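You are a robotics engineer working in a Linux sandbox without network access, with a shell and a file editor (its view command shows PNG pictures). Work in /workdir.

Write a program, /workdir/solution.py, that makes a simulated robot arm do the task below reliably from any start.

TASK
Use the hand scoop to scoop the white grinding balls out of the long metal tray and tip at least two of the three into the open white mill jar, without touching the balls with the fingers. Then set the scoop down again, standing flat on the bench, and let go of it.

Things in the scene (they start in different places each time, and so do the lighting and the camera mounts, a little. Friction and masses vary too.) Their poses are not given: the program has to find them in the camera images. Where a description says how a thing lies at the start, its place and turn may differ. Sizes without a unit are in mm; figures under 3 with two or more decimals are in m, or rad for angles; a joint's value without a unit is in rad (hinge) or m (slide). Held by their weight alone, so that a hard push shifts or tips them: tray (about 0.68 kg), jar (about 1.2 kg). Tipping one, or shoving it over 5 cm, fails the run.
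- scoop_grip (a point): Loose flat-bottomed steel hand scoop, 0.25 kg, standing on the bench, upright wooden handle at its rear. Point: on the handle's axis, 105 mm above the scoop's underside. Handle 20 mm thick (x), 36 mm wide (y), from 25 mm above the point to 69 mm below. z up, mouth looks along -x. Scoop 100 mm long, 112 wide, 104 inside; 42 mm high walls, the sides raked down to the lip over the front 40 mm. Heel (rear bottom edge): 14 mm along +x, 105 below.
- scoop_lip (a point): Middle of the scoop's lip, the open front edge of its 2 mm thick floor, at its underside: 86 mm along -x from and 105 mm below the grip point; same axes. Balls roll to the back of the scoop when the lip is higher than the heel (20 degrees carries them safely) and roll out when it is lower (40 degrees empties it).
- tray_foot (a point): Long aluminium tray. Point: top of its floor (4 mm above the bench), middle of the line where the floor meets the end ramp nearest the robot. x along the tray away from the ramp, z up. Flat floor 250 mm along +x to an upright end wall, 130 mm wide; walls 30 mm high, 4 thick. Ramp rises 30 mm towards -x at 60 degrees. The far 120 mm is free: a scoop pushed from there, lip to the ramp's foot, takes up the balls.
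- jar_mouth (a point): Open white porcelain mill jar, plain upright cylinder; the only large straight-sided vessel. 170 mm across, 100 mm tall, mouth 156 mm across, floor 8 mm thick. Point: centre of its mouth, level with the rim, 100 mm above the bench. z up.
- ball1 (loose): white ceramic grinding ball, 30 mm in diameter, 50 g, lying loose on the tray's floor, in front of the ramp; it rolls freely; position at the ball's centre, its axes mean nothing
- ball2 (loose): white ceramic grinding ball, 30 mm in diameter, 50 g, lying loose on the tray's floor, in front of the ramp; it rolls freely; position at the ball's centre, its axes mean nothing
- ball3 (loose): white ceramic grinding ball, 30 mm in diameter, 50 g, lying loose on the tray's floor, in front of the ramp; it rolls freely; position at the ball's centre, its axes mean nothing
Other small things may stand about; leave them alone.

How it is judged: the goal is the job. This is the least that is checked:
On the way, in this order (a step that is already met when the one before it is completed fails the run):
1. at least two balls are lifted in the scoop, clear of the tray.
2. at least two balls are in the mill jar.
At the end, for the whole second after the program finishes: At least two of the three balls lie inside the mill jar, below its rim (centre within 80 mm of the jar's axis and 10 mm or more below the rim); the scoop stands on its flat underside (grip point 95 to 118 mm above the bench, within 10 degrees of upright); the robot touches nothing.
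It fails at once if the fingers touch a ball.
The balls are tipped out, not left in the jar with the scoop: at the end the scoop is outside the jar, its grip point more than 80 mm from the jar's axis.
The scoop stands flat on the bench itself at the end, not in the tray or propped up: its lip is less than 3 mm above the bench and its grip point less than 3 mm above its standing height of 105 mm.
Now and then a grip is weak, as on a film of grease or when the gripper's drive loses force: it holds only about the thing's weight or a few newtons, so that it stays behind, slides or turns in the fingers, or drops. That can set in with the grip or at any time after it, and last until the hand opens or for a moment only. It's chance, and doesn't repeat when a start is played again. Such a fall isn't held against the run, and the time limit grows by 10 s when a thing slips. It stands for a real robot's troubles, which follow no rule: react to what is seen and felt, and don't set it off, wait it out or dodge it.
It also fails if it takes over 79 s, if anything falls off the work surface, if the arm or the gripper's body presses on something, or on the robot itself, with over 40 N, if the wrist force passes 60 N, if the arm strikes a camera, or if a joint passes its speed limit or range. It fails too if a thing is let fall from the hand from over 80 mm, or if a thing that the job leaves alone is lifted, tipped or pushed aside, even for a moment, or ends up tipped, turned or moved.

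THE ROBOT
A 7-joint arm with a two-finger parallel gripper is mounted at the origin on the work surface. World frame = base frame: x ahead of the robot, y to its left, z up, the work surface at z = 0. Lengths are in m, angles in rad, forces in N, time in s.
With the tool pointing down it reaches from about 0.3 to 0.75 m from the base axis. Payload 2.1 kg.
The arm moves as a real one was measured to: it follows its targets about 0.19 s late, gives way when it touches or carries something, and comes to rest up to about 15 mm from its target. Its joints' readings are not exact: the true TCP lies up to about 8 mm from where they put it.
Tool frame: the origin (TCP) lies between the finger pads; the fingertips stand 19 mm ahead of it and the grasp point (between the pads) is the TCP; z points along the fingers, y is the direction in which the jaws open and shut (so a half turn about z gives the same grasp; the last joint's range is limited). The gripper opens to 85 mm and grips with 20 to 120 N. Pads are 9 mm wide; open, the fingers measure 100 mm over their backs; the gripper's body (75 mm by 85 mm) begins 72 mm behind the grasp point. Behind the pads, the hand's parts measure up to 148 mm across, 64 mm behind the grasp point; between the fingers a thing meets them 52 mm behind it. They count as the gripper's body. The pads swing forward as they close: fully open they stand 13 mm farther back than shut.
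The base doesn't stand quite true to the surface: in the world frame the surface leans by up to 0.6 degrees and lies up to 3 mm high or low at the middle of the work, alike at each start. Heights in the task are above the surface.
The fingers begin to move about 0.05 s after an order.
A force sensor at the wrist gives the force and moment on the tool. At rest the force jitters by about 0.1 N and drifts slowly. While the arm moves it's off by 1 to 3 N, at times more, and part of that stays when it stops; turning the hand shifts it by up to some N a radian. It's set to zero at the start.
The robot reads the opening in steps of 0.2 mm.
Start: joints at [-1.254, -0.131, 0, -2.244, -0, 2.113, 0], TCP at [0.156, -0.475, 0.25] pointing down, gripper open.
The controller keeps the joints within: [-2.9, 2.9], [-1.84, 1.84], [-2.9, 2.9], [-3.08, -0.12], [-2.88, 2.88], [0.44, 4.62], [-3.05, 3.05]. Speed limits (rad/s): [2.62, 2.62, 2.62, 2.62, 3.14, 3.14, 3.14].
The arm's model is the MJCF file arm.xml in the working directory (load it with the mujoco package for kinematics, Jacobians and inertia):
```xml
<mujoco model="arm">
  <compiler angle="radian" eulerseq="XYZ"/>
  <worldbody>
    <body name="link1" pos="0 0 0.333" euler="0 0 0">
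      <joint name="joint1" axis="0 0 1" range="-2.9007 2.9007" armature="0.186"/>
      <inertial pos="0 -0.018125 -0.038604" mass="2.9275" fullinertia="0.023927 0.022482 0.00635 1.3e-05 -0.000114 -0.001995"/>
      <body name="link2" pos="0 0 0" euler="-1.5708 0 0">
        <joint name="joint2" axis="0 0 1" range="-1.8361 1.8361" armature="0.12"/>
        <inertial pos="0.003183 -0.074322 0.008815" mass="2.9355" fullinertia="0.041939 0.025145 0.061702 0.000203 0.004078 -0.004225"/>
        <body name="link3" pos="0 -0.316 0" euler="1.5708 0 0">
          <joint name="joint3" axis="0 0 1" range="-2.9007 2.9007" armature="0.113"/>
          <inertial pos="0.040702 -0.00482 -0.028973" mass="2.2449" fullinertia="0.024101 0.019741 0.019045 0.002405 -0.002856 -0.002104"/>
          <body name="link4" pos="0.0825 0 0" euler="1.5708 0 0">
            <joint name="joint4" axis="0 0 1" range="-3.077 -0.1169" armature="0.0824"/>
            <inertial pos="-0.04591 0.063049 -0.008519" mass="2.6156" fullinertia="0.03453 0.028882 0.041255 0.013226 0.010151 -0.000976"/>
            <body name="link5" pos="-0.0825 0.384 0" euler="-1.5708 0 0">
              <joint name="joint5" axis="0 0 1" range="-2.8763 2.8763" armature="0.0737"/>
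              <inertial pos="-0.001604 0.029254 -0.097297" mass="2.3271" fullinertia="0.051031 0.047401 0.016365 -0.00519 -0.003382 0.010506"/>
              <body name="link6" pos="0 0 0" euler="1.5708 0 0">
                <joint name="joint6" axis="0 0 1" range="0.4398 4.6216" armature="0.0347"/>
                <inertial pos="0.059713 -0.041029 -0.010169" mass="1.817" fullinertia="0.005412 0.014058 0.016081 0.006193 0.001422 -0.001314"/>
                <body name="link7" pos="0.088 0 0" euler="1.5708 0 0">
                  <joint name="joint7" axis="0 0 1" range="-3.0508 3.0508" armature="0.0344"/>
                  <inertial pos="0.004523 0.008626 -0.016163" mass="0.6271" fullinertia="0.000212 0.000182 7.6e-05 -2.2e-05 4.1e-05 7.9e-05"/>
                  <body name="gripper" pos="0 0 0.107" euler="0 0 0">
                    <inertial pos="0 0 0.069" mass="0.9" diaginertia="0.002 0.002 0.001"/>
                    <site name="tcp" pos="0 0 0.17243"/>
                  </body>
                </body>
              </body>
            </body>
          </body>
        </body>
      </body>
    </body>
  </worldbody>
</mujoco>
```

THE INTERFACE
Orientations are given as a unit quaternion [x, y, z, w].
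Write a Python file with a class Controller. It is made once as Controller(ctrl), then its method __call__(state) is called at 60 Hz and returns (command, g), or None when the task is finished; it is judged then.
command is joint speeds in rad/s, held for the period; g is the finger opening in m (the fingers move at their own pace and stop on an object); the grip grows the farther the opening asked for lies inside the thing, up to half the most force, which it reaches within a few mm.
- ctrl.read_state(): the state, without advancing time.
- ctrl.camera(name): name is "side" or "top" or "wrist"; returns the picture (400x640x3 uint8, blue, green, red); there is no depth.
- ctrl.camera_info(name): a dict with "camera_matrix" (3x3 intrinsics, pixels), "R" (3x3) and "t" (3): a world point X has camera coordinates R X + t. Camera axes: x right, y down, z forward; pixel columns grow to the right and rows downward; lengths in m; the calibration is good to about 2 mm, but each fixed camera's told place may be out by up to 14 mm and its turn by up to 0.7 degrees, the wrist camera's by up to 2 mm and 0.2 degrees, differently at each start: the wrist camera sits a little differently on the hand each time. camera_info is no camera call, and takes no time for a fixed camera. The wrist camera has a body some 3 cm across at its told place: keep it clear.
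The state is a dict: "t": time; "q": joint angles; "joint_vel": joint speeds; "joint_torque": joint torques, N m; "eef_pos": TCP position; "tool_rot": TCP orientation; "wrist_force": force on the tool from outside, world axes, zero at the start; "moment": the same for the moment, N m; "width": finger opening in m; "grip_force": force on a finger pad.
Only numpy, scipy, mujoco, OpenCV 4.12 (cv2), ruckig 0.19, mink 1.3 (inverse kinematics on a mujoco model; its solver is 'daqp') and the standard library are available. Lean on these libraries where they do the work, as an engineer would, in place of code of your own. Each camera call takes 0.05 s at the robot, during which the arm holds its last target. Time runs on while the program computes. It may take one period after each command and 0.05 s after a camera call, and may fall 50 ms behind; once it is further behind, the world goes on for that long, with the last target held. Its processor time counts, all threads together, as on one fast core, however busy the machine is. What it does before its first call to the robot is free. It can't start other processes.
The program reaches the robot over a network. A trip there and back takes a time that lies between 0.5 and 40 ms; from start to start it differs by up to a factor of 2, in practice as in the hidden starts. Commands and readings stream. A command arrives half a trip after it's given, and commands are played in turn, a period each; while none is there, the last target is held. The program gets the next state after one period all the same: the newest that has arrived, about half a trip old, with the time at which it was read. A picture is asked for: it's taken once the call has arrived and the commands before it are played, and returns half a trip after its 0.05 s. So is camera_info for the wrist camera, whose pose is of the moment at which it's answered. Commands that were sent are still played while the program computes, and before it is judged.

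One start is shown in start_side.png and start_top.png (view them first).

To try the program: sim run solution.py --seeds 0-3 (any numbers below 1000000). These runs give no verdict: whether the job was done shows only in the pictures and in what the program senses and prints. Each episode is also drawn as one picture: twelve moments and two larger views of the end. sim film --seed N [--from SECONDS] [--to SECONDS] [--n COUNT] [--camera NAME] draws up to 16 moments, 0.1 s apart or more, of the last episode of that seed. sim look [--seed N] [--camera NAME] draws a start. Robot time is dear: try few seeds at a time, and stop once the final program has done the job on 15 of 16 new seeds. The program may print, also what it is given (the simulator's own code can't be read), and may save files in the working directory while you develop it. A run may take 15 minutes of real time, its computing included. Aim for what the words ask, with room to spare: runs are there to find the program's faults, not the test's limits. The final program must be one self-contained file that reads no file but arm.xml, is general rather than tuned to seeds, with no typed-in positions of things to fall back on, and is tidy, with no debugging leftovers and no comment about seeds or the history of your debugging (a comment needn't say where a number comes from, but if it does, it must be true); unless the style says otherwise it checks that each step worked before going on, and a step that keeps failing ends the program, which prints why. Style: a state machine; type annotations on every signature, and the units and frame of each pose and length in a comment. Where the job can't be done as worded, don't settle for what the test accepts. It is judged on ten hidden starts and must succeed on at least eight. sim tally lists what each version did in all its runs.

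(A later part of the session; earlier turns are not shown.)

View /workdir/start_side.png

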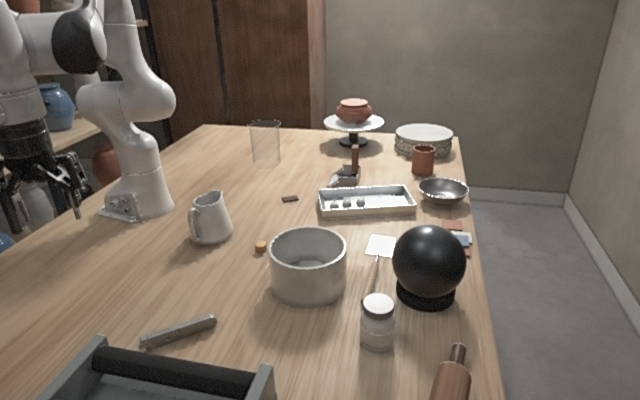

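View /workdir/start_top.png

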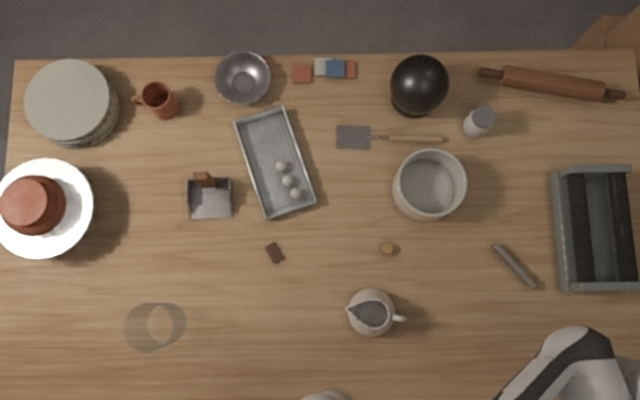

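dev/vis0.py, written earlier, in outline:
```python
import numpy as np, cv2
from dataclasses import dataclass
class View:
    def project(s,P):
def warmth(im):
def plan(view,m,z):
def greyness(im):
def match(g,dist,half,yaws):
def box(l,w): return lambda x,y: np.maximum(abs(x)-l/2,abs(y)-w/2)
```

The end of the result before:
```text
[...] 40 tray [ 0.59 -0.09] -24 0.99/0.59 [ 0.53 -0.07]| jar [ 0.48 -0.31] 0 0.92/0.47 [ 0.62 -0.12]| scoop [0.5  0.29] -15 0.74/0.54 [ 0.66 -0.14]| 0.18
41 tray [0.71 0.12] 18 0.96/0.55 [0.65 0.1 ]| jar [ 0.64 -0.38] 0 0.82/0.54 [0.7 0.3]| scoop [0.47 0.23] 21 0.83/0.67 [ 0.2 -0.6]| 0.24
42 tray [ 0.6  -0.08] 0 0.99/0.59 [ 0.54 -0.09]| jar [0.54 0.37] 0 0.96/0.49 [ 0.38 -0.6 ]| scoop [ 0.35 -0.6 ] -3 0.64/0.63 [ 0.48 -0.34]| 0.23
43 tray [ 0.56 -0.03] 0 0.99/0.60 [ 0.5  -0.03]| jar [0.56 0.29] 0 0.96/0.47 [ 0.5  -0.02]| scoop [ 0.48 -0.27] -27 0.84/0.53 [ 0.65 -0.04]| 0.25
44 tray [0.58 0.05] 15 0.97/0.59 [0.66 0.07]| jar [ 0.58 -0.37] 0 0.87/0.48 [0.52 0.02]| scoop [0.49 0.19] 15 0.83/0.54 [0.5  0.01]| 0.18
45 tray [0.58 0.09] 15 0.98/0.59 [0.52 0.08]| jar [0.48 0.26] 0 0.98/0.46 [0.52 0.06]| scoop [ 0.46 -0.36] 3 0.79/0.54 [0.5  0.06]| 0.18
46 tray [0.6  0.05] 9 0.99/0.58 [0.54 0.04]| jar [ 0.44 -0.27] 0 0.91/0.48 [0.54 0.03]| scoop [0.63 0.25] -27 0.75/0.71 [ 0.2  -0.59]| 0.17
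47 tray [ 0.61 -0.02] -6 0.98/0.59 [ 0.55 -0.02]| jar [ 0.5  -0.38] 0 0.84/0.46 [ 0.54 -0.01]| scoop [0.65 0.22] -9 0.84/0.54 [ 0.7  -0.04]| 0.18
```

```bash
cd /workdir; cat > dev/base.txt <<'E'
import numpy as np, cv2, pickle, mujoco, mink, ruckig
from scipy.spatial.transform import Rotation as Ro
DT=1/60
def down(yaw): return Ro.from_euler('z',yaw).as_matrix()@np.diag([1.,-1,-1])
class Base:
    def __init__(s,ctrl):
        s.c=ctrl; s.m=mujoco.MjModel.from_xml_path('arm.xml'); s.cfg=mink.Configuration(s.m)
        s.task=mink.FrameTask('tcp','site',1.,0.5,lm_damping=1e-4); s.post=mink.PostureTask(s.m,np.array([0,0,2e-2,0,0,0,0.]))
        s.post.set_target(np.zeros(7))
        s.gen=None; s.log=[]; s.pics=[]; s.g=0.085; s.bias=np.zeros(7)
    def __call__(s,st):
        s.st=st
        if s.gen is None:
            s.qc=st['q'].copy(); s.cfg.update(s.qc); s.p=st['eef_pos'].copy(); s.R=Ro.from_quat(st['tool_rot']).as_matrix(); s.gen=s.run()
        try: next(s.gen)
        except StopIteration:
            pickle.dump((s.log,s.pics),open(f'data/{s.name}.pk','wb')); return None
        s.task.set_target(mink.SE3.from_rotation_and_translation(mink.SO3.from_matrix(s.R),s.p))
        s.cfg.integrate_inplace(mink.solve_ik(s.cfg,[s.task,s.post],DT,'daqp',1e-6),DT)
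        v=np.clip((s.cfg.q+s.bias-s.qc)/DT,-2,2); s.qc=s.qc+v*DT
        s.log.append(dict(st,qc=s.qc.copy(),p=s.p.copy(),R=s.R.copy()))
        return v,s.g
    def move(s,p,R,v=0.4,w=1.2):
        p0,R0=s.p.copy(),s.R.copy(); rv=Ro.from_matrix(R@R0.T).as_rotvec(); p=np.array(p)
        T=max(np.linalg.norm(p-p0)/v,np.linalg.norm(rv)/w,0.4)*1.875; n=int(T/DT)
        for i in range(1,n+1):
            u=i/n; u=u**3*(10-15*u+6*u*u); s.p=p0+u*(p-p0); s.R=Ro.from_rotvec(u*rv).as_matrix()@R0; yield
    def wait(s,T):
        for i in range(int(T/DT)): yield
    def look(s,n,tag=''):
        im=s.c.camera(n); i=s.c.camera_info(n); v=View(im,i['camera_matrix'],i['R'],i['t'])
        s.pics.append((n,tag,vars(v),s.c.read_state())); return v
E
(sed '/^TOP=/,$d' dev/vis0.py; cat dev/base.txt; cat <<'E'
class Controller(Base):
    def run(s):
        r=coarse(s.look('top')); s.look('side'); print(r); s.name='p1_%d'%(r['tray'][0][0]*1e3+abs(r['jar'][0][1])*1e6); print(s.name)
        yield
        yield from s.move([.3,-.42,.32],s.R)
        for k,z in (('scoop',.22),('tray',.25),('jar',.28)):
            p,y=r[k][:2]
            for dy in (0,-np.pi/2):
                R=down(y+dy)
                yield from s.move(np.array([p[0],p[1],z]),R)
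                yield from s.wait(1.0); s.look('wrist',k); yield
                print(k,s.st['eef_pos']-s.p,s.st['wrist_force'])
E
) > dev/probe1.py; sim run dev/probe1.py --seeds 0-1
```

```text
seed 0: ran (24.17 s, 0.1 s of it while the program computed)
  peaks (forces smoothed over 0.04 s; joint_speed as a share of its limit): {'wrist_N': 2.63, 'joint_speed': 0.56}
  printed:
    {'tray': (array([0.572, 0.016, 0.025]), np.float64(-0.20943951023931956), np.float32(0.99351454), np.float32(0.5868028), array([0.512, 0.028, 0.025])), 'jar': (array([ 0.576, -0.364,  0.08 ]), np.float64(0.0), np.float32(0.8485328), np.float32(0.4689621), array([0.508, 0.02 , 0.08 ])), 'scoop': (array([0.596, 0.316, 0.02 ]), np.float64(0.47123889803846897), np.float32(0.8333173), np.float32(0.53628814), array([ 0.656, -0.016,  0.02 ]))}
    p1_364571
    scoop [-0.00237574 -0.00048979 -0.0023057 ] [-2.70750515 -2.09023478 -0.09448048]
    scoop [-0.00210282 -0.00218071 -0.00255864] [-0.23587749 -0.00100148 -0.03095075]
    tray [ 0.0029322  -0.0004273  -0.00363061] [-2.26389707 -0.77858267  0.15803466]
    tray [ 0.00270997 -0.00042784 -0.0038889 ] [ 1.10976813 -0.34563142 -0.00534553]
    jar [-0.00075973  0.00189357 -0.00283913] [-2.25519681 -0.98205849 -0.16092391]
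    jar [-0.00144958  0.00162362 -0.00306979] [0.77666053 0.16405135 0.03804328]
seed 1: ran (23.18 s, 0.22 s of it while the program computed)
  peaks (forces smoothed over 0.04 s; joint_speed as a share of its limit): {'wrist_N': 2.64, 'joint_speed': 0.38}
  printed:
    {'tray': (array([ 0.552, -0.044,  0.025]), np.float64(0.0), np.float32(0.9927202), np.float32(0.60364026), array([ 0.492, -0.044,  0.025])), 'jar': (array([0.524, 0.284, 0.08 ]), np.float64(0.0), np.float32(0.9673738), np.float32(0.5185861), array([ 0.504, -0.592,  0.08 ])), 'scoop': (array([ 0.496, -0.344,  0.02 ]), np.float64(-0.15707963267948966), np.float32(0.7918189), np.float32(0.5593636), array([ 0.348, -0.592,  0.02 ]))}
    p1_284552
    scoop [-0.00404023  0.00477537 -0.00186008] [0.85336716 1.56186539 0.03094259]
    scoop [-0.00470948  0.00381083 -0.00186763] [-0.71225823 -0.17964259 -0.11170156]
    tray [ 0.00541855 -0.0003256  -0.00678262] [0.66406417 1.52334137 0.2388672 ]
    tray [ 0.00484257 -0.00059519 -0.00695955] [-0.17260513 -0.3017637  -0.13332786]
    jar [-0.00181944 -0.00092101 -0.00329543] [ 0.53880117  1.49782378 -0.08010558]
    jar [-0.00186541 -0.00184355 -0.00350701] [-0.33103905 -0.27450913  0.30388184]
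seed 0 drawn, picture: /workdir/pics/film_3_0.png
seed 1 drawn, picture: /workdir/pics/film_3_1.png
2 run
```

```bash
cd /workdir; python3 -c "
import cv2,numpy as np,pickle
out=[]
for n in ('364571','284552'):
    log,p=pickle.load(open(f'data/p1_{n}.pk','rb')); out+=[x[2]['image'] for x in p[2:]]
cv2.imwrite('m.png',np.vstack([np.hstack(out[i:i+6:2]) for i in (0,1,6,7)]))
import matplotlib" 
```

View /workdir/m.png

```text
Traceback (most recent call last):
  File "<string>", line 7, in <module>
    import matplotlib
ModuleNotFoundError: No module named 'matplotlib'
```

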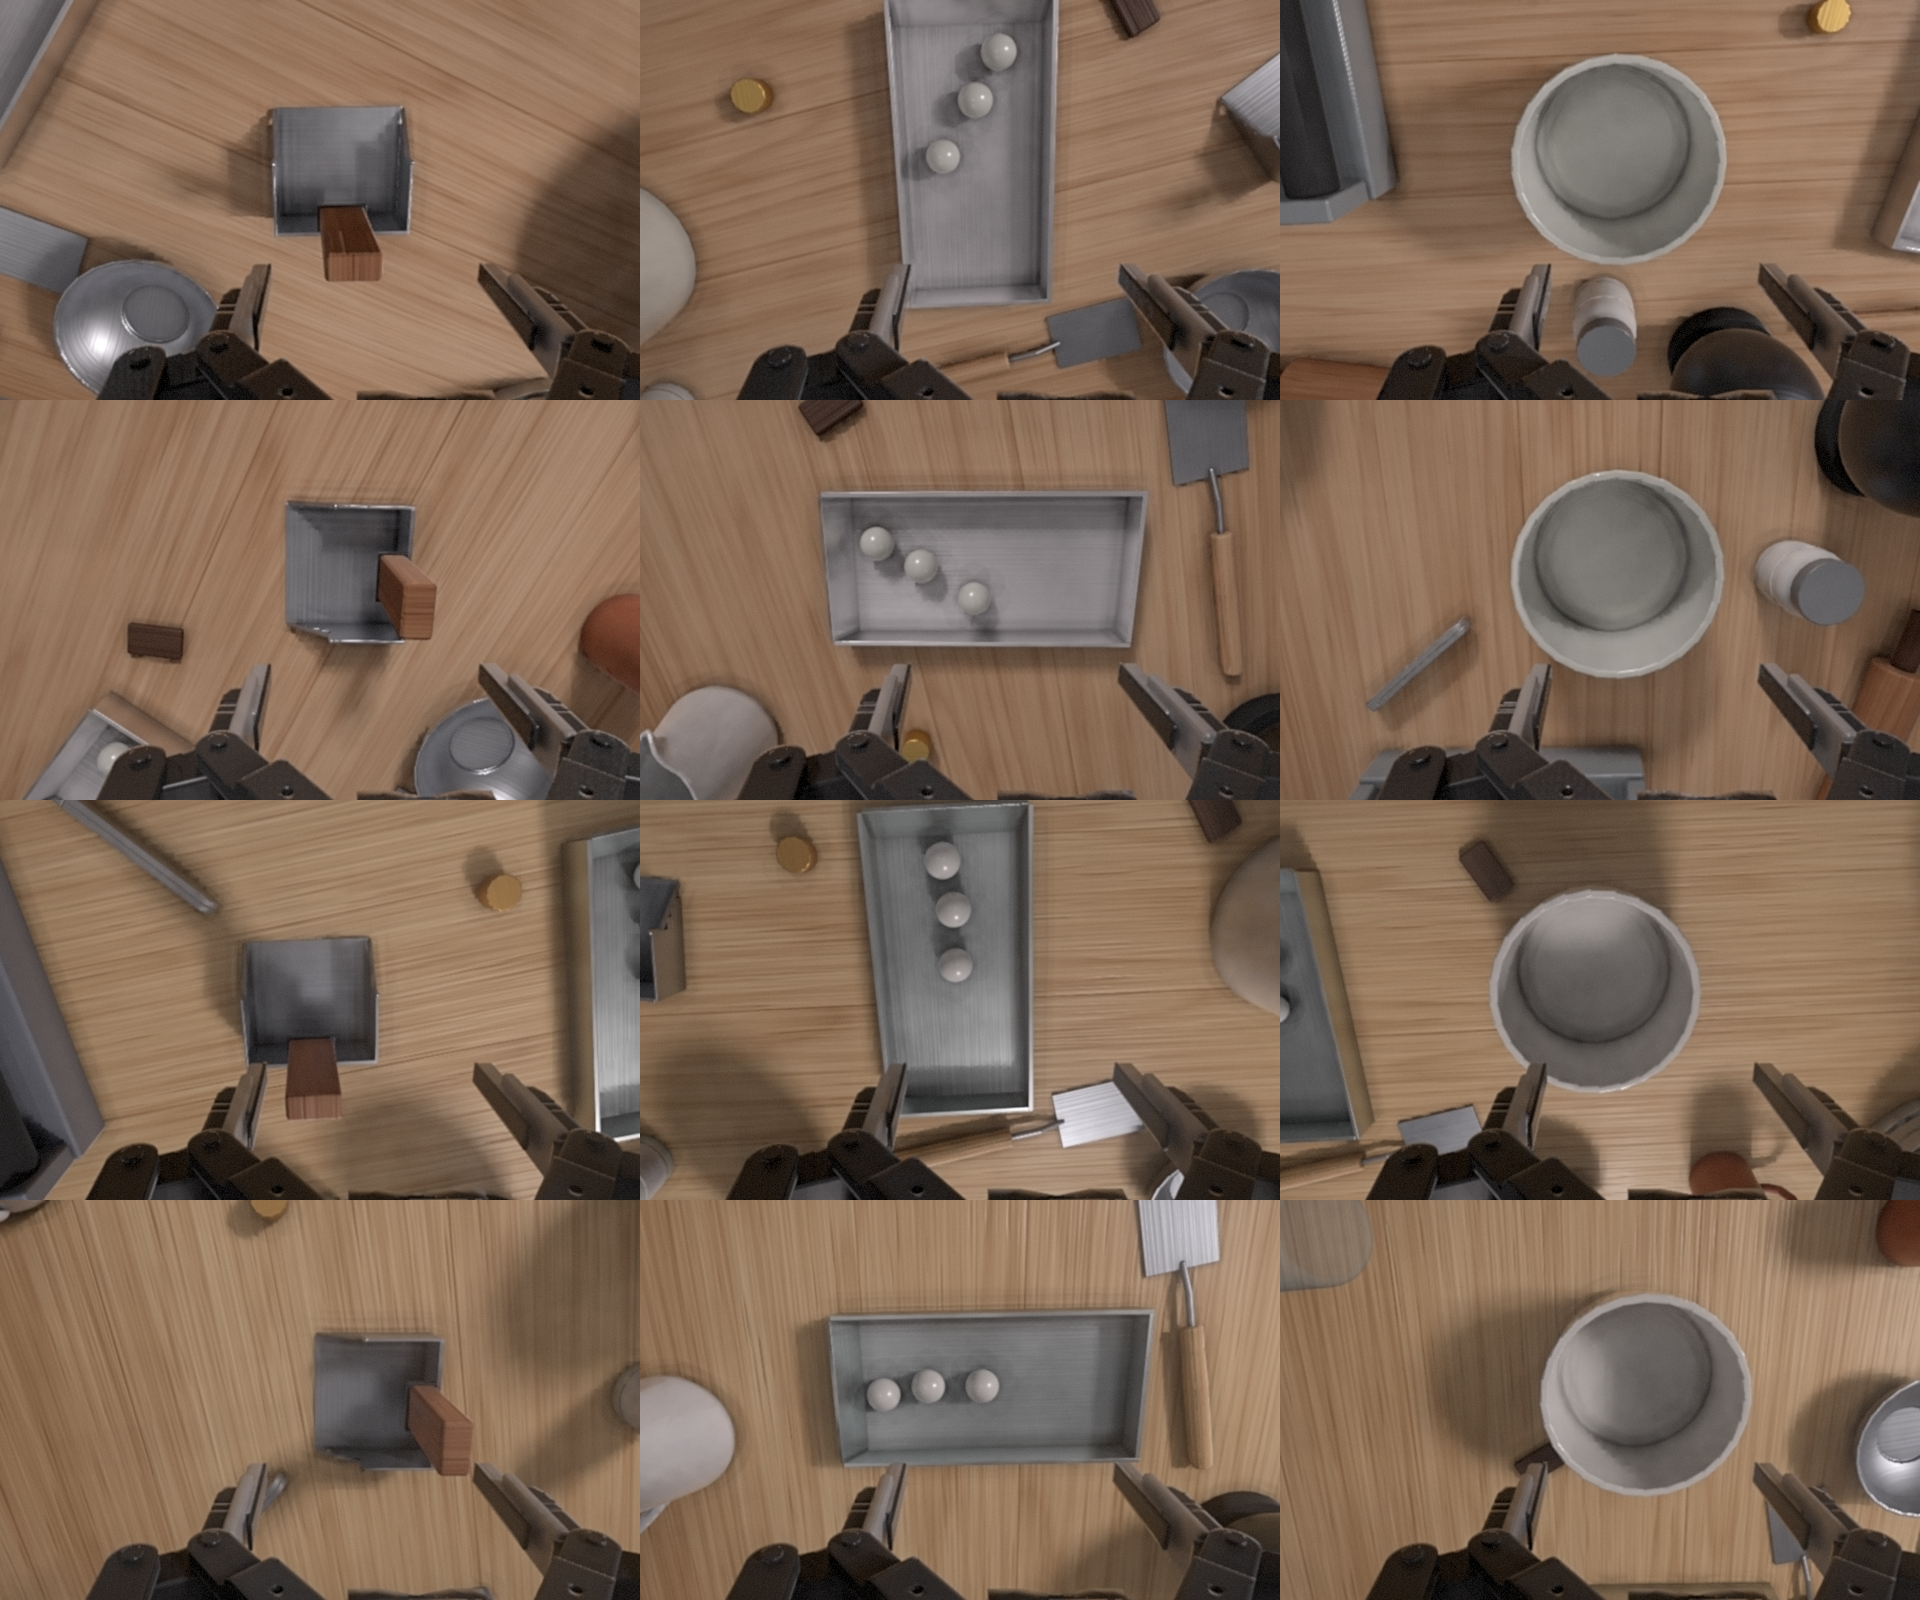

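```bash
cd /workdir; cat > dev/fit0.py <<'E'
import sys; sys.path.insert(0,'dev')
from vis0 import *
import pickle
from scipy.optimize import least_squares
from scipy.spatial.transform import Rotation as Ro
np.set_printoptions(precision=4,suppress=True,linewidth=150)
def outline(pts,step=0.005):
    P,T=[],[]
    pts=np.array(pts)*1e-3
    for a,b in zip(pts[:-1],pts[1:]):
        L=np.linalg.norm(b-a); n=max(1,int(L/step))
        for u in (np.arange(n)+.5)/n: P.append(a+u*(b-a)); T.append((b-a)/L)
    return np.array(P),np.array(T)
TRAY=outline([(-21,-69,34),(254,-69,34),(254,69,34),(-21,69,34),(-21,-69,34)])
SCOOP=outline([(14,30,42),(14,56,42),(-46,56,42),(-86,56,2),(-86,-56,2),(-46,-56,42),(14,-56,42),(14,-30,42)],0.003)
JAR=outline([(85*np.cos(a),85*np.sin(a),100) for a in np.linspace(0,2*np.pi,73)])
def fit(v,model,x,free,reaches=(20,8,4,3)):
    w=cv2.GaussianBlur(warmth(v.image),(0,0),0.8); P,T=model; x=np.array(x,float)
    def tf(x,P): return P@Ro.from_euler('z',x[3]).as_matrix().T+x[:3]
    for reach in reaches:
        uv=v.project(tf(x,P)); d=v.project(tf(x,P+T*1e-3))-uv; d/=np.linalg.norm(d,axis=1)[:,None]; n=np.c_[-d[:,1],d[:,0]]
        s=np.arange(-reach-1,reach+1.1,.5); q=(uv[:,None]+s[None,:,None]*n[:,None]).astype(np.float32)
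        pr=cv2.remap(w,q[...,0],q[...,1],cv2.INTER_LINEAR,borderMode=cv2.BORDER_REPLICATE); g=pr[:,4:]-pr[:,:-4]; s=s[2:-2]
        k=g[:,1:-1].argmax(1)+1; i=np.arange(len(k)); a,b,c=g[i,k-1],g[i,k],g[i,k+1]
        off=s[k]+.5*np.clip(.5*(a-c)/np.minimum(a-2*b+c,-1e-9),-1,1); ok=b>0.025
        tgt=uv+off[:,None]*n
        def res(z):
            y=x.copy(); y[free]=z; return ((v.project(tf(y,P))-tgt)*n).sum(1)[ok]
        r=least_squares(res,x[free],loss='cauchy',f_scale=max(.5,reach/8),x_scale=np.array([1,1,1,10.])[free]*1e-3); x[free]=r.x
    return x,r.fun,tgt,ok,v.project(tf(x,P))
if __name__=='__main__':
  out=[]
  for n in ('364571','284552'):
    log,p=pickle.load(open(f'data/p1_{n}.pk','rb')); r=coarse(View(**p[0][2]))
    for cam,tag,vd,st in p[2:]:
        v=View(**vd); c,y=r[tag][:2]; o={'tray':-.1165,'scoop':.036,'jar':0}[tag]
        x=[c[0]+o*np.cos(y),c[1]+o*np.sin(y),0,y]; M={'tray':TRAY,'scoop':SCOOP,'jar':JAR}[tag]
        x,f,tgt,ok,uv=fit(v,M,x,[0,1,2,3] if tag!='jar' else [0,1,2],(30,15,8,4,3))
        print(tag,x,np.median(abs(f)),ok.mean(),(abs(f)<1).mean())
        if tag!='jar':
            im=cv2.resize(v.image,None,fx=3,fy=3,interpolation=cv2.INTER_CUBIC)
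            for a in tgt[ok]: cv2.circle(im,tuple((a*3+1).round().astype(int)),1,(0,255,0),-1)
            for a in uv: cv2.circle(im,tuple((a*3+1).round().astype(int)),1,(0,0,255),-1)
            if tag=='scoop': out.append(im[230:980,650:1400])
  cv2.imwrite('m.png',np.vstack([np.hstack(out[:2]),np.hstack(out[2:])]))
  q=np.array([l['q'] for l in log]); qc=np.array([l['qc'] for l in log]); t=np.array([l['t'] for l in log])
  for i in range(40,420,8): print(round(t[i],2),(q[i]-qc[i])*1e3//1,(q[i]-qc[i-12])*1e3//1,log[i]['wrist_force'].round(1))
E
python3 dev/fit0.py
```

View /workdir/m.png

```text
scoop [0.6305 0.334  0.0031 0.4738] 0.2630204541112473 0.9922480620155039 0.8359375
scoop [0.6308 0.33   0.0042 0.475 ] 0.4506356591178832 0.9457364341085271 0.7786885245901639
tray [ 0.4558  0.0317  0.0084 -0.1895] 0.15410896138348107 0.7926829268292683 0.9769230769230769
tray [ 0.4562  0.0299  0.0052 -0.1909] 0.4902548428493378 1.0 0.6158536585365854
jar [ 0.5724 -0.3681  0.0044  0.    ] 0.2254829014096782 1.0 0.9861111111111112
jar [ 0.5711 -0.3708  0.0056  0.    ] 0.31805667870544174 1.0 1.0
scoop [ 0.5525 -0.3752  0.0018 -0.1368] 0.36455358223146933 0.8449612403100775 0.8440366972477065
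scoop [ 0.5493 -0.3765  0.0038 -0.1392] 0.15490410868593887 0.8837209302325582 0.8333333333333334
tray [ 0.4527 -0.0731  0.0079  0.0368] 0.2136493512030199 0.9024390243902439 0.9594594594594594
tray [ 0.4502 -0.0734  0.0065  0.036 ] 0.2108454990495232 0.975609756097561 0.925
jar [0.5448 0.2612 0.0055 0.    ] 0.30558940405706403 0.9583333333333334 0.927536231884058
jar [0.5421 0.26   0.0057 0.    ] 0.296839825645275 1.0 0.9861111111111112
0.96 [-109.   -7.    8.  -96.   -1.   97. -118.] [-20.  10.   8. -24.  -1.  41. -30.] [ 2.1 -0.1 -0.9]
1.09 [-38. -10.  14. -53.  -1.  57. -47.] [-13.  -3.  14. -29.  -1.  40. -21.] [0.8 1.8 1.2]
1.23 [ -7. -12.  15. -27.  -1.  33.  -8.] [ -3. -10.  15. -26.  -1.  34. -12.] [1.1 0.9 0.9]
1.36 [-17. -18.  12. -22.  -1.  21.  15.] [ -3. -10.  12. -23.  -1.  29.  -9.] [0.1 0.  0.1]
1.49 [-40. -29.  10. -22.  -1.   6.  58.] [ -9. -12.  10. -23.  -1.  25.   0.] [-0.5  0.1  0.5]
1.62 [-65. -47.  10. -23.  -1. -16. 102.] [-14. -15.  10. -22.  -1.  14.   7.] [-1.2  0.4 -0.1]
1.76 [-81. -67.  10. -31.  -1. -38. 143.] [-15. -19.  10. -22.  -1.   2.  14.] [-1.5 -0.3  0.3]
1.89 [-89. -88.  10. -47.  -1. -44. 175.] [-14. -24.  10. -26.  -1.  -1.  22.] [-0.6  0.2  1.5]
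2.02 [ -88. -103.   10.  -65.   -1.  -41.  194.] [-12. -29.  10. -32.  -1.   1.  30.] [-0.4  0.3 -0.5]
2.16 [ -80. -109.   10.  -80.   -1.  -32.  196.] [-11. -32.  10. -37.  -1.   3.  36.] [ 1.7  1.7 -0.9]
2.29 [ -66. -104.   10.  -86.   -1.  -22.  180.] [-10. -33.  10. -41.  -1.   4.  41.] [2.3 1.6 1.1]
2.42 [-50. -88.  10. -82.  -1. -11. 148.] [ -9. -33.  10. -43.  -1.   5.  43.] [ 0.9  0.6 -0.1]
2.56 [-32. -64.  10. -67.   0.  -3. 107.] [ -8. -29.  10. -41.  -1.   6.  42.] [ 1.1  2.5 -1.3]
2.69 [-18. -39.  10. -48.   0.   1.  66.] [ -8. -24.  10. -37.   0.   5.  38.] [1.1 1.2 0.2]
2.82 [-10. -20.  10. -32.   0.   3.  37.] [ -8. -18.  10. -30.   0.   3.  32.] [1.  1.5 0.1]
2.96 [ -9. -13.  10. -24.   0.   3.  24.] [ -9. -13.  10. -24.   0.   3.  24.] [-0.1  1.2  0. ]
3.09 [ -9. -12.  10. -22.   0.   3.  19.] [ -9. -12.  10. -22.   0.   3.  19.] [ 0.5  1.7 -0.1]
3.22 [ -9. -12.  10. -21.   0.   3.  18.] [ -9. -12.  10. -21.   0.   3.  18.] [ 0.8  1.4 -0. ]
3.36 [ -9. -12.  10. -21.   0.   3.  17.] [ -9. -12.  10. -21.   0.   3.  17.] [ 0.3  1.7 -0.1]
3.49 [ -9. -12.  10. -21.   0.   3.  17.] [ -9. -12.  10. -21.   0.   3.  17.] [ 0.6  1.4 -0. ]
3.62 [ -9. -12.  10. -21.   0.   3.  17.] [ -9. -12.  10. -21.   0.   3.  17.] [0.6 1.5 0.1]
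3.76 [ -9. -12.  10. -21.   0.   3.  17.] [ -9. -12.  10. -21.   0.   3.  17.] [ 0.4  1.3 -0.2]
3.97 [ -9. -12.  10. -21.   0.   3.  16.] [ -9. -12.  10. -21.   0.   3.  17.] [0.8 1.5 0.1]
4.1 [ -9. -12.  10. -21.   0.   3.   5.] [ -9. -12.  10. -21.   0.   3.  17.] [ 0.3  1.5 -0.2]
4.23 [ -9. -12.  10. -21.  -1.   3. -25.] [ -9. -12.  10. -21.  -1.   3.  13.] [0.6 1.3 0.2]
4.37 [ -9. -12.   9. -21.   0.   3. -75.] [ -9. -12.   9. -21.   0.   3.  -3.] [0.7 1.3 0.6]
4.5 [  -9.  -12.    8.  -21.    0.    3. -124.] [ -9. -12.   8. -21.   0.   3. -12.] [0.7 1.8 0.6]
4.63 [  -9.  -12.    8.  -21.    0.    3. -168.] [ -9. -12.   8. -21.   0.   3. -18.] [ 1.6  1.6 -0.1]
4.77 [  -9.  -12.    8.  -21.    0.    3. -208.] [ -9. -12.   8. -21.   0.   3. -23.] [0.9 1.2 0. ]
4.9 [  -9.  -12.    8.  -21.    0.    3. -241.] [ -9. -12.   8. -21.   0.   3. -28.] [0.4 1.1 0.1]
5.03 [  -9.  -12.    8.  -21.    0.    3. -264.] [ -9. -12.   8. -21.   0.   3. -33.] [0.2 0.5 0.5]
5.17 [  -9.  -12.    8.  -21.    0.    3. -276.] [ -9. -12.   8. -21.   0.   3. -37.] [0.2 0.4 0.2]
5.3 [  -9.  -12.    8.  -21.    0.    3. -276.] [ -9. -12.   8. -21.   0.   3. -40.] [ 0.1 -0.2  0.3]
5.43 [  -9.  -12.    8.  -21.    0.    3. -264.] [ -9. -12.   8. -21.   0.   3. -43.] [ 0.6  0.1 -0.8]
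5.57 [  -9.  -12.    8.  -21.    0.    3. -240.] [ -9. -12.   8. -21.   0.   3. -44.] [1.6 0.7 0.7]
5.7 [  -9.  -12.    8.  -21.   -1.    3. -207.] [ -9. -12.   8. -21.  -1.   3. -43.] [-0.4 -0.2 -0.6]
5.83 [  -9.  -12.    8.  -21.    0.    3. -168.] [ -9. -12.   8. -21.   0.   3. -42.] [-0.2 -0.1  0.1]
5.97 [  -9.  -12.    8.  -21.    0.    3. -125.] [ -9. -12.   8. -21.   0.   3. -39.] [-1.3 -0.1 -0.3]
6.1 [ -9. -12.   8. -21.   0.   3. -84.] [ -9. -12.   8. -21.   0.   3. -35.] [-0.6  0.2  0.3]
6.23 [ -9. -12.   8. -21.   0.   3. -50.] [ -9. -12.   8. -21.   0.   3. -30.] [-0.6  0.3 -0.1]
6.37 [ -9. -12.   8. -21.   0.   3. -28.] [ -9. -12.   8. -21.   0.   3. -25.] [-0.9 -0.2 -0.4]
6.5 [ -9. -12.   8. -21.  -1.   3. -20.] [ -9. -12.   8. -21.  -1.   3. -20.] [-0.6 -0.3 -0.1]
6.63 [ -9. -12.   8. -21.   0.   3. -17.] [ -9. -12.   8. -21.   0.   3. -17.] [-0.5 -0.  -0.1]
6.77 [ -9. -12.   8. -21.  -1.   3. -16.] [ -9. -12.   8. -21.  -1.   3. -16.] [-0.5 -0.2  0.1]
6.9 [ -9. -12.   8. -21.   0.   3. -16.] [ -9. -12.   8. -21.   0.   3. -16.] [-0.6 -0.1 -0.1]
7.03 [ -9. -12.   8. -21.   0.   3. -16.] [ -9. -12.   8. -21.   0.   3. -16.] [-0.4 -0.  -0.1]
7.17 [ -9. -12.   8. -21.  -1.   3. -16.] [ -9. -12.   8. -21.  -1.   3. -16.] [-0.5 -0.2 -0. ]
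7.3 [ -9. -12.   8. -21.  -1.   3. -16.] [ -9. -12.   8. -21.  -1.   3. -16.] [-0.6 -0.1 -0.3]
```

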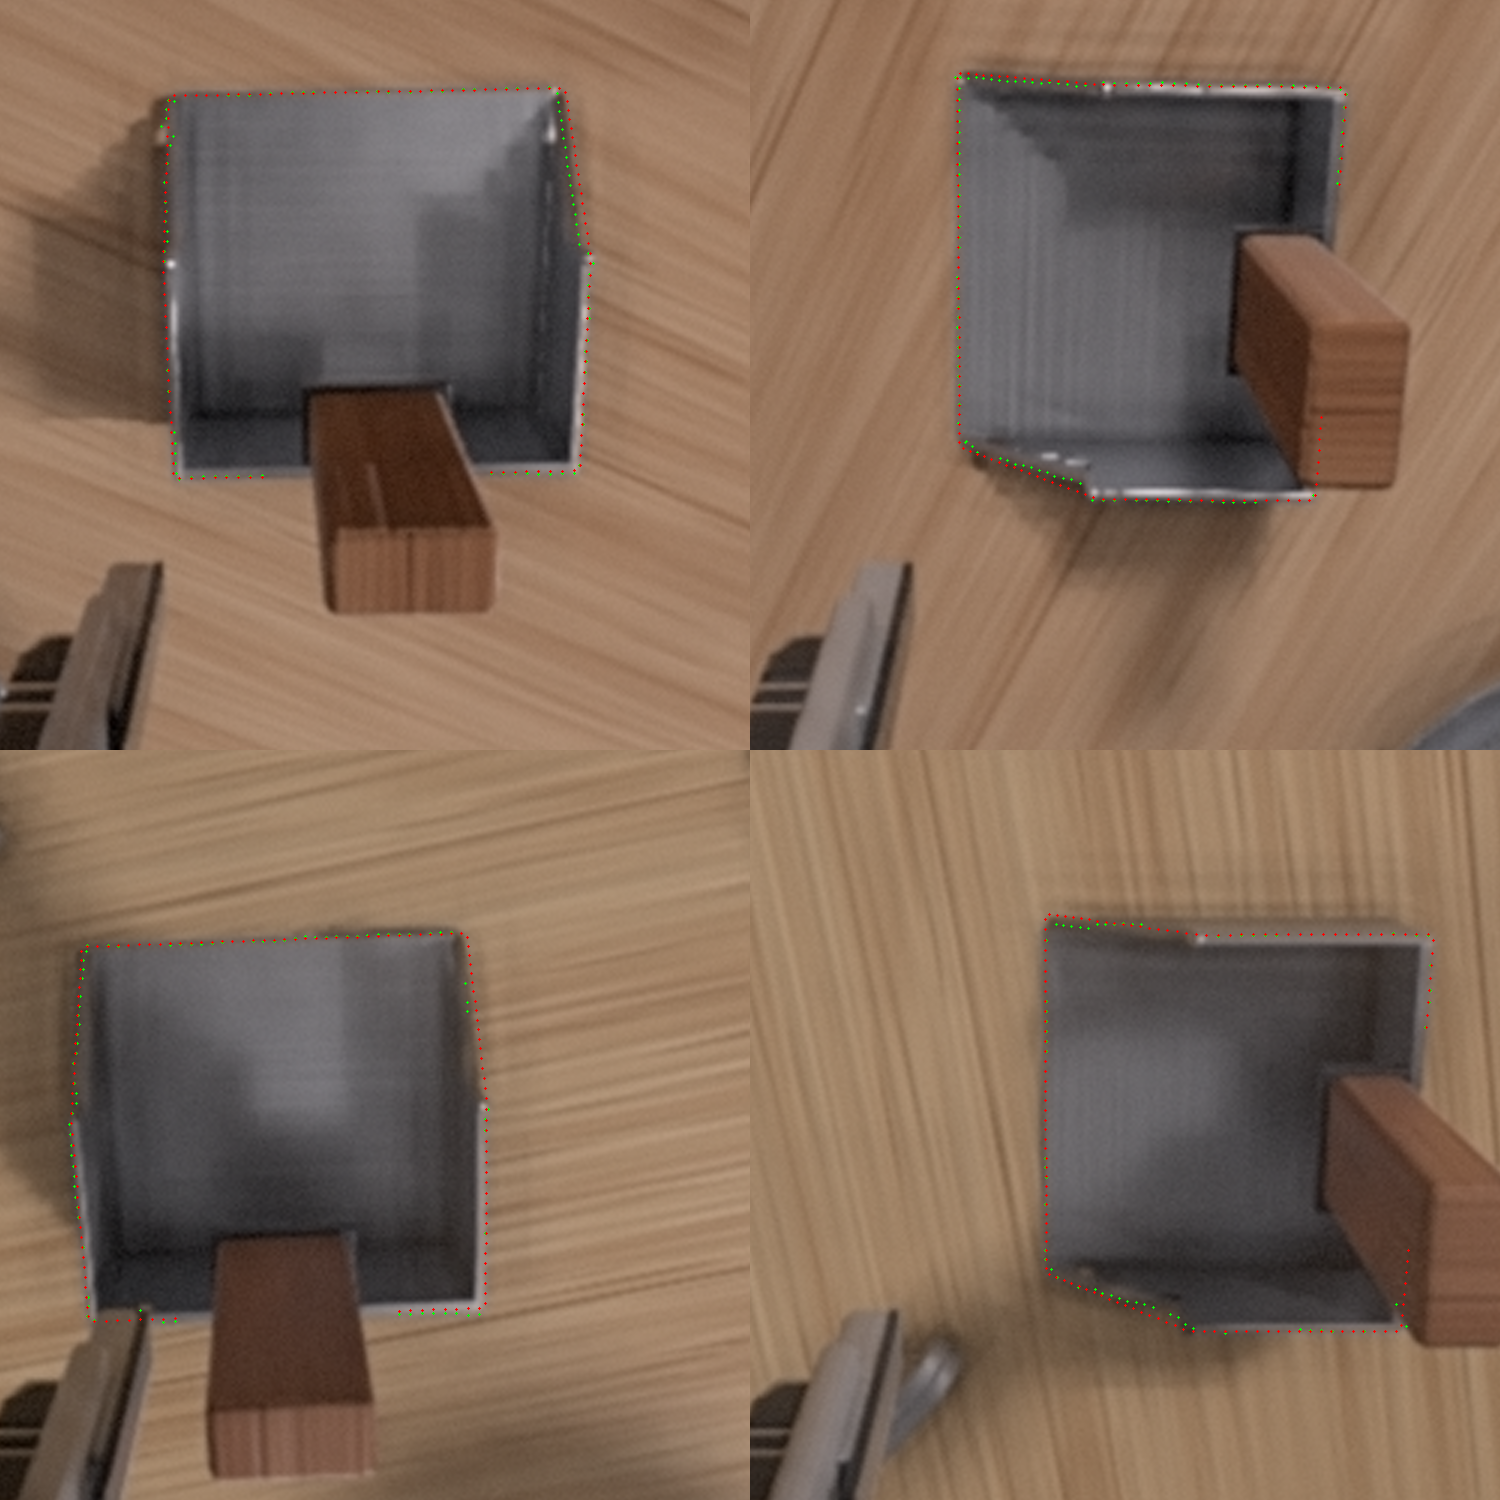

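```bash
cd /workdir; cat > dev/proto.txt <<'E'
from collections import deque
def pose(xyz=(0,0,0),yaw=0.,dip=0.):
    T=np.eye(4); T[:3,:3]=Ro.from_euler('ZY',[yaw,-dip]).as_matrix(); T[:3,3]=xyz; return T
inv=np.linalg.inv
def diff(A,B): return np.r_[A[:3,3]-B[:3,3],Ro.from_matrix(A[:3,:3]@B[:3,:3].T).as_rotvec()]
def shift(A,d):
    T=A.copy(); T[:3,3]+=d[:3]; T[:3,:3]=Ro.from_rotvec(d[3:]).as_matrix()@A[:3,:3]; return T
GR=pose((0,0,.092),-np.pi/2)@np.diag([1.,-1,-1,1])
LIP=pose((-.086,0,0)); HEEL=pose((.014,0,0))
class Controller(Base):
    def __call__(s,st):
        s.st=st; s.T=np.eye(4); s.T[:3,3]=st['eef_pos']; s.T[:3,:3]=Ro.from_quat(st['tool_rot']).as_matrix()
        if s.gen is None:
            s.qc=st['q'].copy(); s.cfg.update(s.qc); s.ref=s.T.copy(); s.hist=deque([s.ref]*14,14); s.trim=np.zeros(6); s.press=None; s.gen=s.run(); s.ph=''
        try: next(s.gen)
        except StopIteration:
            pickle.dump((s.log,s.pics),open(f'data/{s.name}.pk','wb')); return None
        s.hist.append(s.ref); e=diff(s.hist[0],s.T); r=2.5*e
        if s.press is not None: r[2]=np.clip(.002*(st['wrist_force'][2]-s.press),-.02,.02)
        s.trim=np.clip(s.trim+r*DT,-np.r_[[.03]*3,[.08]*3],np.r_[[.03]*3,[.08]*3])
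        s.task.set_target(mink.SE3.from_matrix(shift(s.ref,s.trim)))
        s.cfg.integrate_inplace(mink.solve_ik(s.cfg,[s.task,s.post],DT,'daqp',1e-6),DT)
        v=np.clip((s.cfg.q-s.qc)/DT,-2,2); s.qc=s.qc+v*DT
        s.log.append(dict(st,qc=s.qc.copy(),ref=s.ref.copy(),e=e,trim=s.trim.copy(),ph=s.ph))
        return v,s.g
    def path(s,f,T):
        n=int(T/DT)
        for i in range(1,n+1):
            u=i/n; s.ref=f(u**3*(10-15*u+6*u*u)); yield
    def move(s,T,v=.25,w=.8):
        A=s.ref; d=diff(T,A)
        yield from s.path(lambda u:shift(A,u*d),max(np.linalg.norm(d[:3])/v,np.linalg.norm(d[3:])/w,.7))
    def settle(s,tol=.0015):
        for i in range(90):
            yield
            e=diff(s.ref,s.T)
            if i>14 and np.linalg.norm(e[:3])<tol and np.linalg.norm(e[3:])<tol*6 and abs(s.st['joint_vel']).max()<.03: break
        print(s.ph,round(s.st['t'],2),i,e*1e3,s.st['wrist_force'])
    def touch(s,depth):
        f0=s.st['wrist_force'][2]; A=s.ref
        for i in range(int(depth/.02/DT)):
            s.ref=shift(A,np.r_[0,0,-.02*DT*i,0,0,0]); yield
            if s.st['wrist_force'][2]-f0>2: break
        print('touch',(s.T@inv(GR))[:3,3],s.ref[2,3]-s.T[2,3],f0)
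        s.ref=s.ref.copy(); s.ref[2,3]=s.T[2,3]; s.press=f0+2.5
    def run(s):
        np.set_printoptions(precision=3,suppress=True,linewidth=150)
        r=coarse(s.look('top')); s.look('side'); s.name='p2_%d'%(r['tray'][0][0]*1e3+abs(r['jar'][0][1])*1e6); print(s.name)
        yield
        X={}
        for k,z in (('jar',.19),('tray',.16),('scoop',.12)):
            c,y=r[k][:2]; s.ph=k
            if k=='jar': y=np.arctan2(c[1],c[0])
            yield from s.move(pose((c[0],c[1],z),y)@GR,.3,1.)
            yield from s.settle(.004); v=s.look('wrist',k); yield
            o={'tray':-.1165,'scoop':.036,'jar':0}[k]
            x=fit(v,{'tray':TRAY,'scoop':SCOOP,'jar':JAR}[k],[c[0]+o*np.cos(y),c[1]+o*np.sin(y),0,y],[0,1,2,3] if k!='jar' else [0,1,2],(30,15,8,4,3))[0]; print(k,x); X[k]=pose(x[:3],x[3]); yield
        S=X['scoop']; up=lambda T,h:pose((0,0,h))@T
        s.ph='grasp'
        yield from s.move(up(S,.07)@GR); yield from s.settle(); s.look('wrist','pre'); yield
        yield from s.move(S@GR,.08); yield from s.settle(); s.look('wrist','open'); yield
        s.g=0; yield from s.wait(1.); s.look('wrist','closed'); yield
        print(s.st['width'],s.st['grip_force']); s.ph='lift'
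        yield from s.move(up(S,.07)@GR,.08); yield from s.settle(); s.look('wrist','lifted'); yield
        Tr=up(X['tray'],.004); s.ph='carry'
        at=lambda x,z,dip=0:Tr@pose((x,0,z),0,dip)@inv(LIP)@GR
        yield from s.move(at(.06,.065),.2)
        yield from s.move(at(.138,.045),.2); yield from s.settle(); s.look('wrist','over'); yield
        s.ph='lower'
        yield from s.move(at(.138,.012),.06); yield from s.settle(); yield from s.touch(.03)
        yield from s.wait(.3); s.look('wrist','down'); yield
        s.ph='push'; A=s.ref; B=at(.001,0); B[2,3]=A[2,3]
        yield from s.move(B,.05); yield from s.wait(.6); s.look('wrist','pushed'); yield
        s.ph='tilt'; s.press=None; s.ref=s.ref.copy(); s.ref[2,3]=s.T[2,3]; s.hist.extend([s.ref]*14)
        H=s.ref@inv(GR)@HEEL
        yield from s.path(lambda u:H@pose((-.01*u,0,.006*u),0,-.3*u)@inv(HEEL)@GR,1.3)
        yield from s.settle(.003);s.look('wrist','tilted'); yield
        s.ph='raise'
        yield from s.move(up(s.ref,.11),.1); yield from s.settle(.003); s.look('wrist','loaded'); yield
        J=X['jar']; s.ph='tojar'
        def pour(d): return J@pose((-.01,0,.112-.06*max(0,np.tan(d))*.8+.1*max(0,-np.sin(d))*1.3),0,d)@inv(LIP)@GR
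        yield from s.move(pour(-.15),.15); yield from s.settle(.003); s.look('wrist','atjar'); yield
        s.ph='pour'
        yield from s.path(lambda u:pour(-.15+u*.85),2.); yield from s.wait(.8); s.look('wrist','poured'); yield
        yield from s.path(lambda u:up(pour(.7-u*.7),.02*u),1.5); s.look('wrist','emptied'); yield
        s.ph='back'
        yield from s.move(up(S,.13)@GR); yield from s.move(up(S,.012)@GR,.1); yield from s.settle(); yield from s.touch(.03)
        yield from s.wait(.4); s.g=.085; s.press=None; s.ref=s.T.copy(); yield from s.wait(.8)
        yield from s.move(up(s.ref,.12),.12); yield from s.settle(.004); s.look('wrist','end'); yield
E
(sed '/^TOP=/,$d' dev/vis0.py; sed -n '4,/^if __name/p' dev/fit0.py | sed '$d'; cat dev/base.txt dev/proto.txt) > dev/probe2.py; sim run dev/probe2.py --seeds 0-1
```

```text
seed 0: ran (50.41 s, 0.28 s of it while the program computed)
  peaks (forces smoothed over 0.04 s; joint_speed as a share of its limit): {'wrist_N': 28.02, 'joint_speed': 0.65}
  printed:
    p2_364571
    jar 3.23 89 [ 1.911 -3.855  0.049 -6.628 -2.695  5.501] [ 1.566 -1.267 -0.486]
    jar [ 0.57  -0.372  0.005 -0.564]
    tray 6.12 89 [-3.894  0.506  1.298  6.578  5.012 -3.222] [ 0.887 -0.271 -0.236]
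    tray [ 0.455  0.031  0.005 -0.192]
    scoop 8.73 89 [  3.216   1.501  -1.327   5.32  -11.858  -6.922] [0.159 0.193 0.24 ]
    scoop [0.63  0.329 0.004 0.467]
    grasp 11.04 89 [-4.009 -1.747  1.589  1.512  0.754  3.16 ] [-0.367  0.257  0.066]
    grasp 12.63 37 [ 0.822  0.659  0.834 -1.022  5.079  2.87 ] [-0.647  0.409  0.43 ]
    0.018704 58.90197351396637
    lift 16.18 88 [ 0.367  0.555 -0.069  3.14  -2.341 -1.1  ] [-0.5    0.152 -1.949]
    carry 20.1 89 [  3.183  -0.295  -1.745  -4.079 -12.974  -0.683] [ 1.035 -0.68  -2.152]
    lower 21.6 41 [ 1.47   0.012  0.182 -0.355  5.733 -3.574] [ 1.2   -0.286 -1.992]
    touch [ 0.673 -0.012  0.009] -0.0037934170499135667 -1.9915665700827163
    tilt 29.06 89 [  3.352   0.306  -2.269  -2.414 -10.48   -1.441] [ 0.757 -0.038 -3.429]
    raise 31.21 56 [ 2.207 -1.891  0.695 -5.188 -5.827  2.343] [ 0.723 -0.299 -3.647]
    tojar 35.73 89 [23.644 -6.961  9.133  3.302  1.021  0.126] [ 1.017  0.054 -3.526]
    back 45.17 44 [-0.541 -0.795  1.082 -5.199  5.124  0.24 ] [-0.569 -0.256 -1.77 ]
    touch [0.627 0.328 0.004] -0.006771419177021704 -1.7698680218876872
    back 48.88 33 [ 3.181  2.197 -0.433  6.784 -6.955  0.658] [-0.527  0.189 -0.091]
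seed 1: ran (53.23 s, 0.28 s of it while the program computed)
  peaks (forces smoothed over 0.04 s; joint_speed as a share of its limit): {'wrist_N': 52.03, 'joint_speed': 0.66}
  printed:
    p2_284552
    jar 4.56 87 [ 2.062  1.408 -0.013  2.293 -1.918  0.594] [0.291 0.349 0.022]
    jar [0.544 0.26  0.006 0.497]
    tray 7.13 81 [-2.223  0.611  0.984  0.244  6.835  2.187] [-0.5    0.073  0.353]
    tray [ 0.45  -0.073  0.007  0.035]
    scoop 9.28 60 [-3.392  0.941 -0.415  0.715  2.286 -7.503] [-0.656  0.084 -0.112]
    scoop [ 0.54  -0.417 -0.094 -0.138]
    grasp 11.59 89 [ 0.83  -1.257 -0.192 -2.52  -2.541 -6.679] [-0.891 -0.279 -0.129]
    grasp 14.05 89 [ -3.479   2.563 -31.912   7.463   8.728  -1.578] [-4.397  2.767 33.723]
    0.0005009999999999999 23.94228735308502
    lift 17.6 89 [ 1.567 -1.816 -3.818 -1.013  3.621  0.176] [-0.482 -0.174  0.123]
    carry 21.73 89 [  2.729  -0.177  -1.412  -0.193 -11.225   0.439] [-0.399 -0.694  0.657]
    lower 23.28 45 [ 1.318 -0.024 -0.474  0.993  5.271  0.498] [-0.633  0.252  0.334]
    touch [ 0.676 -0.066 -0.003] -0.004374021762937844 0.33447162570056854
    tilt 31.4 89 [ 1.273 -0.016 -1.517  0.885 -7.379  1.393] [-0.131 -0.223  0.083]
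    raise 33.49 53 [ 1.11   0.562  0.692  5.143 -1.673 -1.798] [-0.251 -0.031 -0.049]
    tojar 37.61 89 [ 0.808 -0.753 -0.21   0.091 -7.803  0.195] [0.712 0.809 0.058]
    back 47.74 89 [ -0.383   6.056 -13.539   8.833  11.189  -0.517] [-6.384 -6.247 24.463]
    touch [ 0.541 -0.424 -0.068] -0.023042654667641837 24.462559639873216
    back 51.71 75 [ 2.419 -1.385  0.084 -1.975 -2.494  1.287] [-0.457 -0.223  0.295]
seed 0 drawn, picture: /workdir/pics/film_5_0.png
seed 1 drawn, picture: /workdir/pics/film_5_1.png
2 run
```

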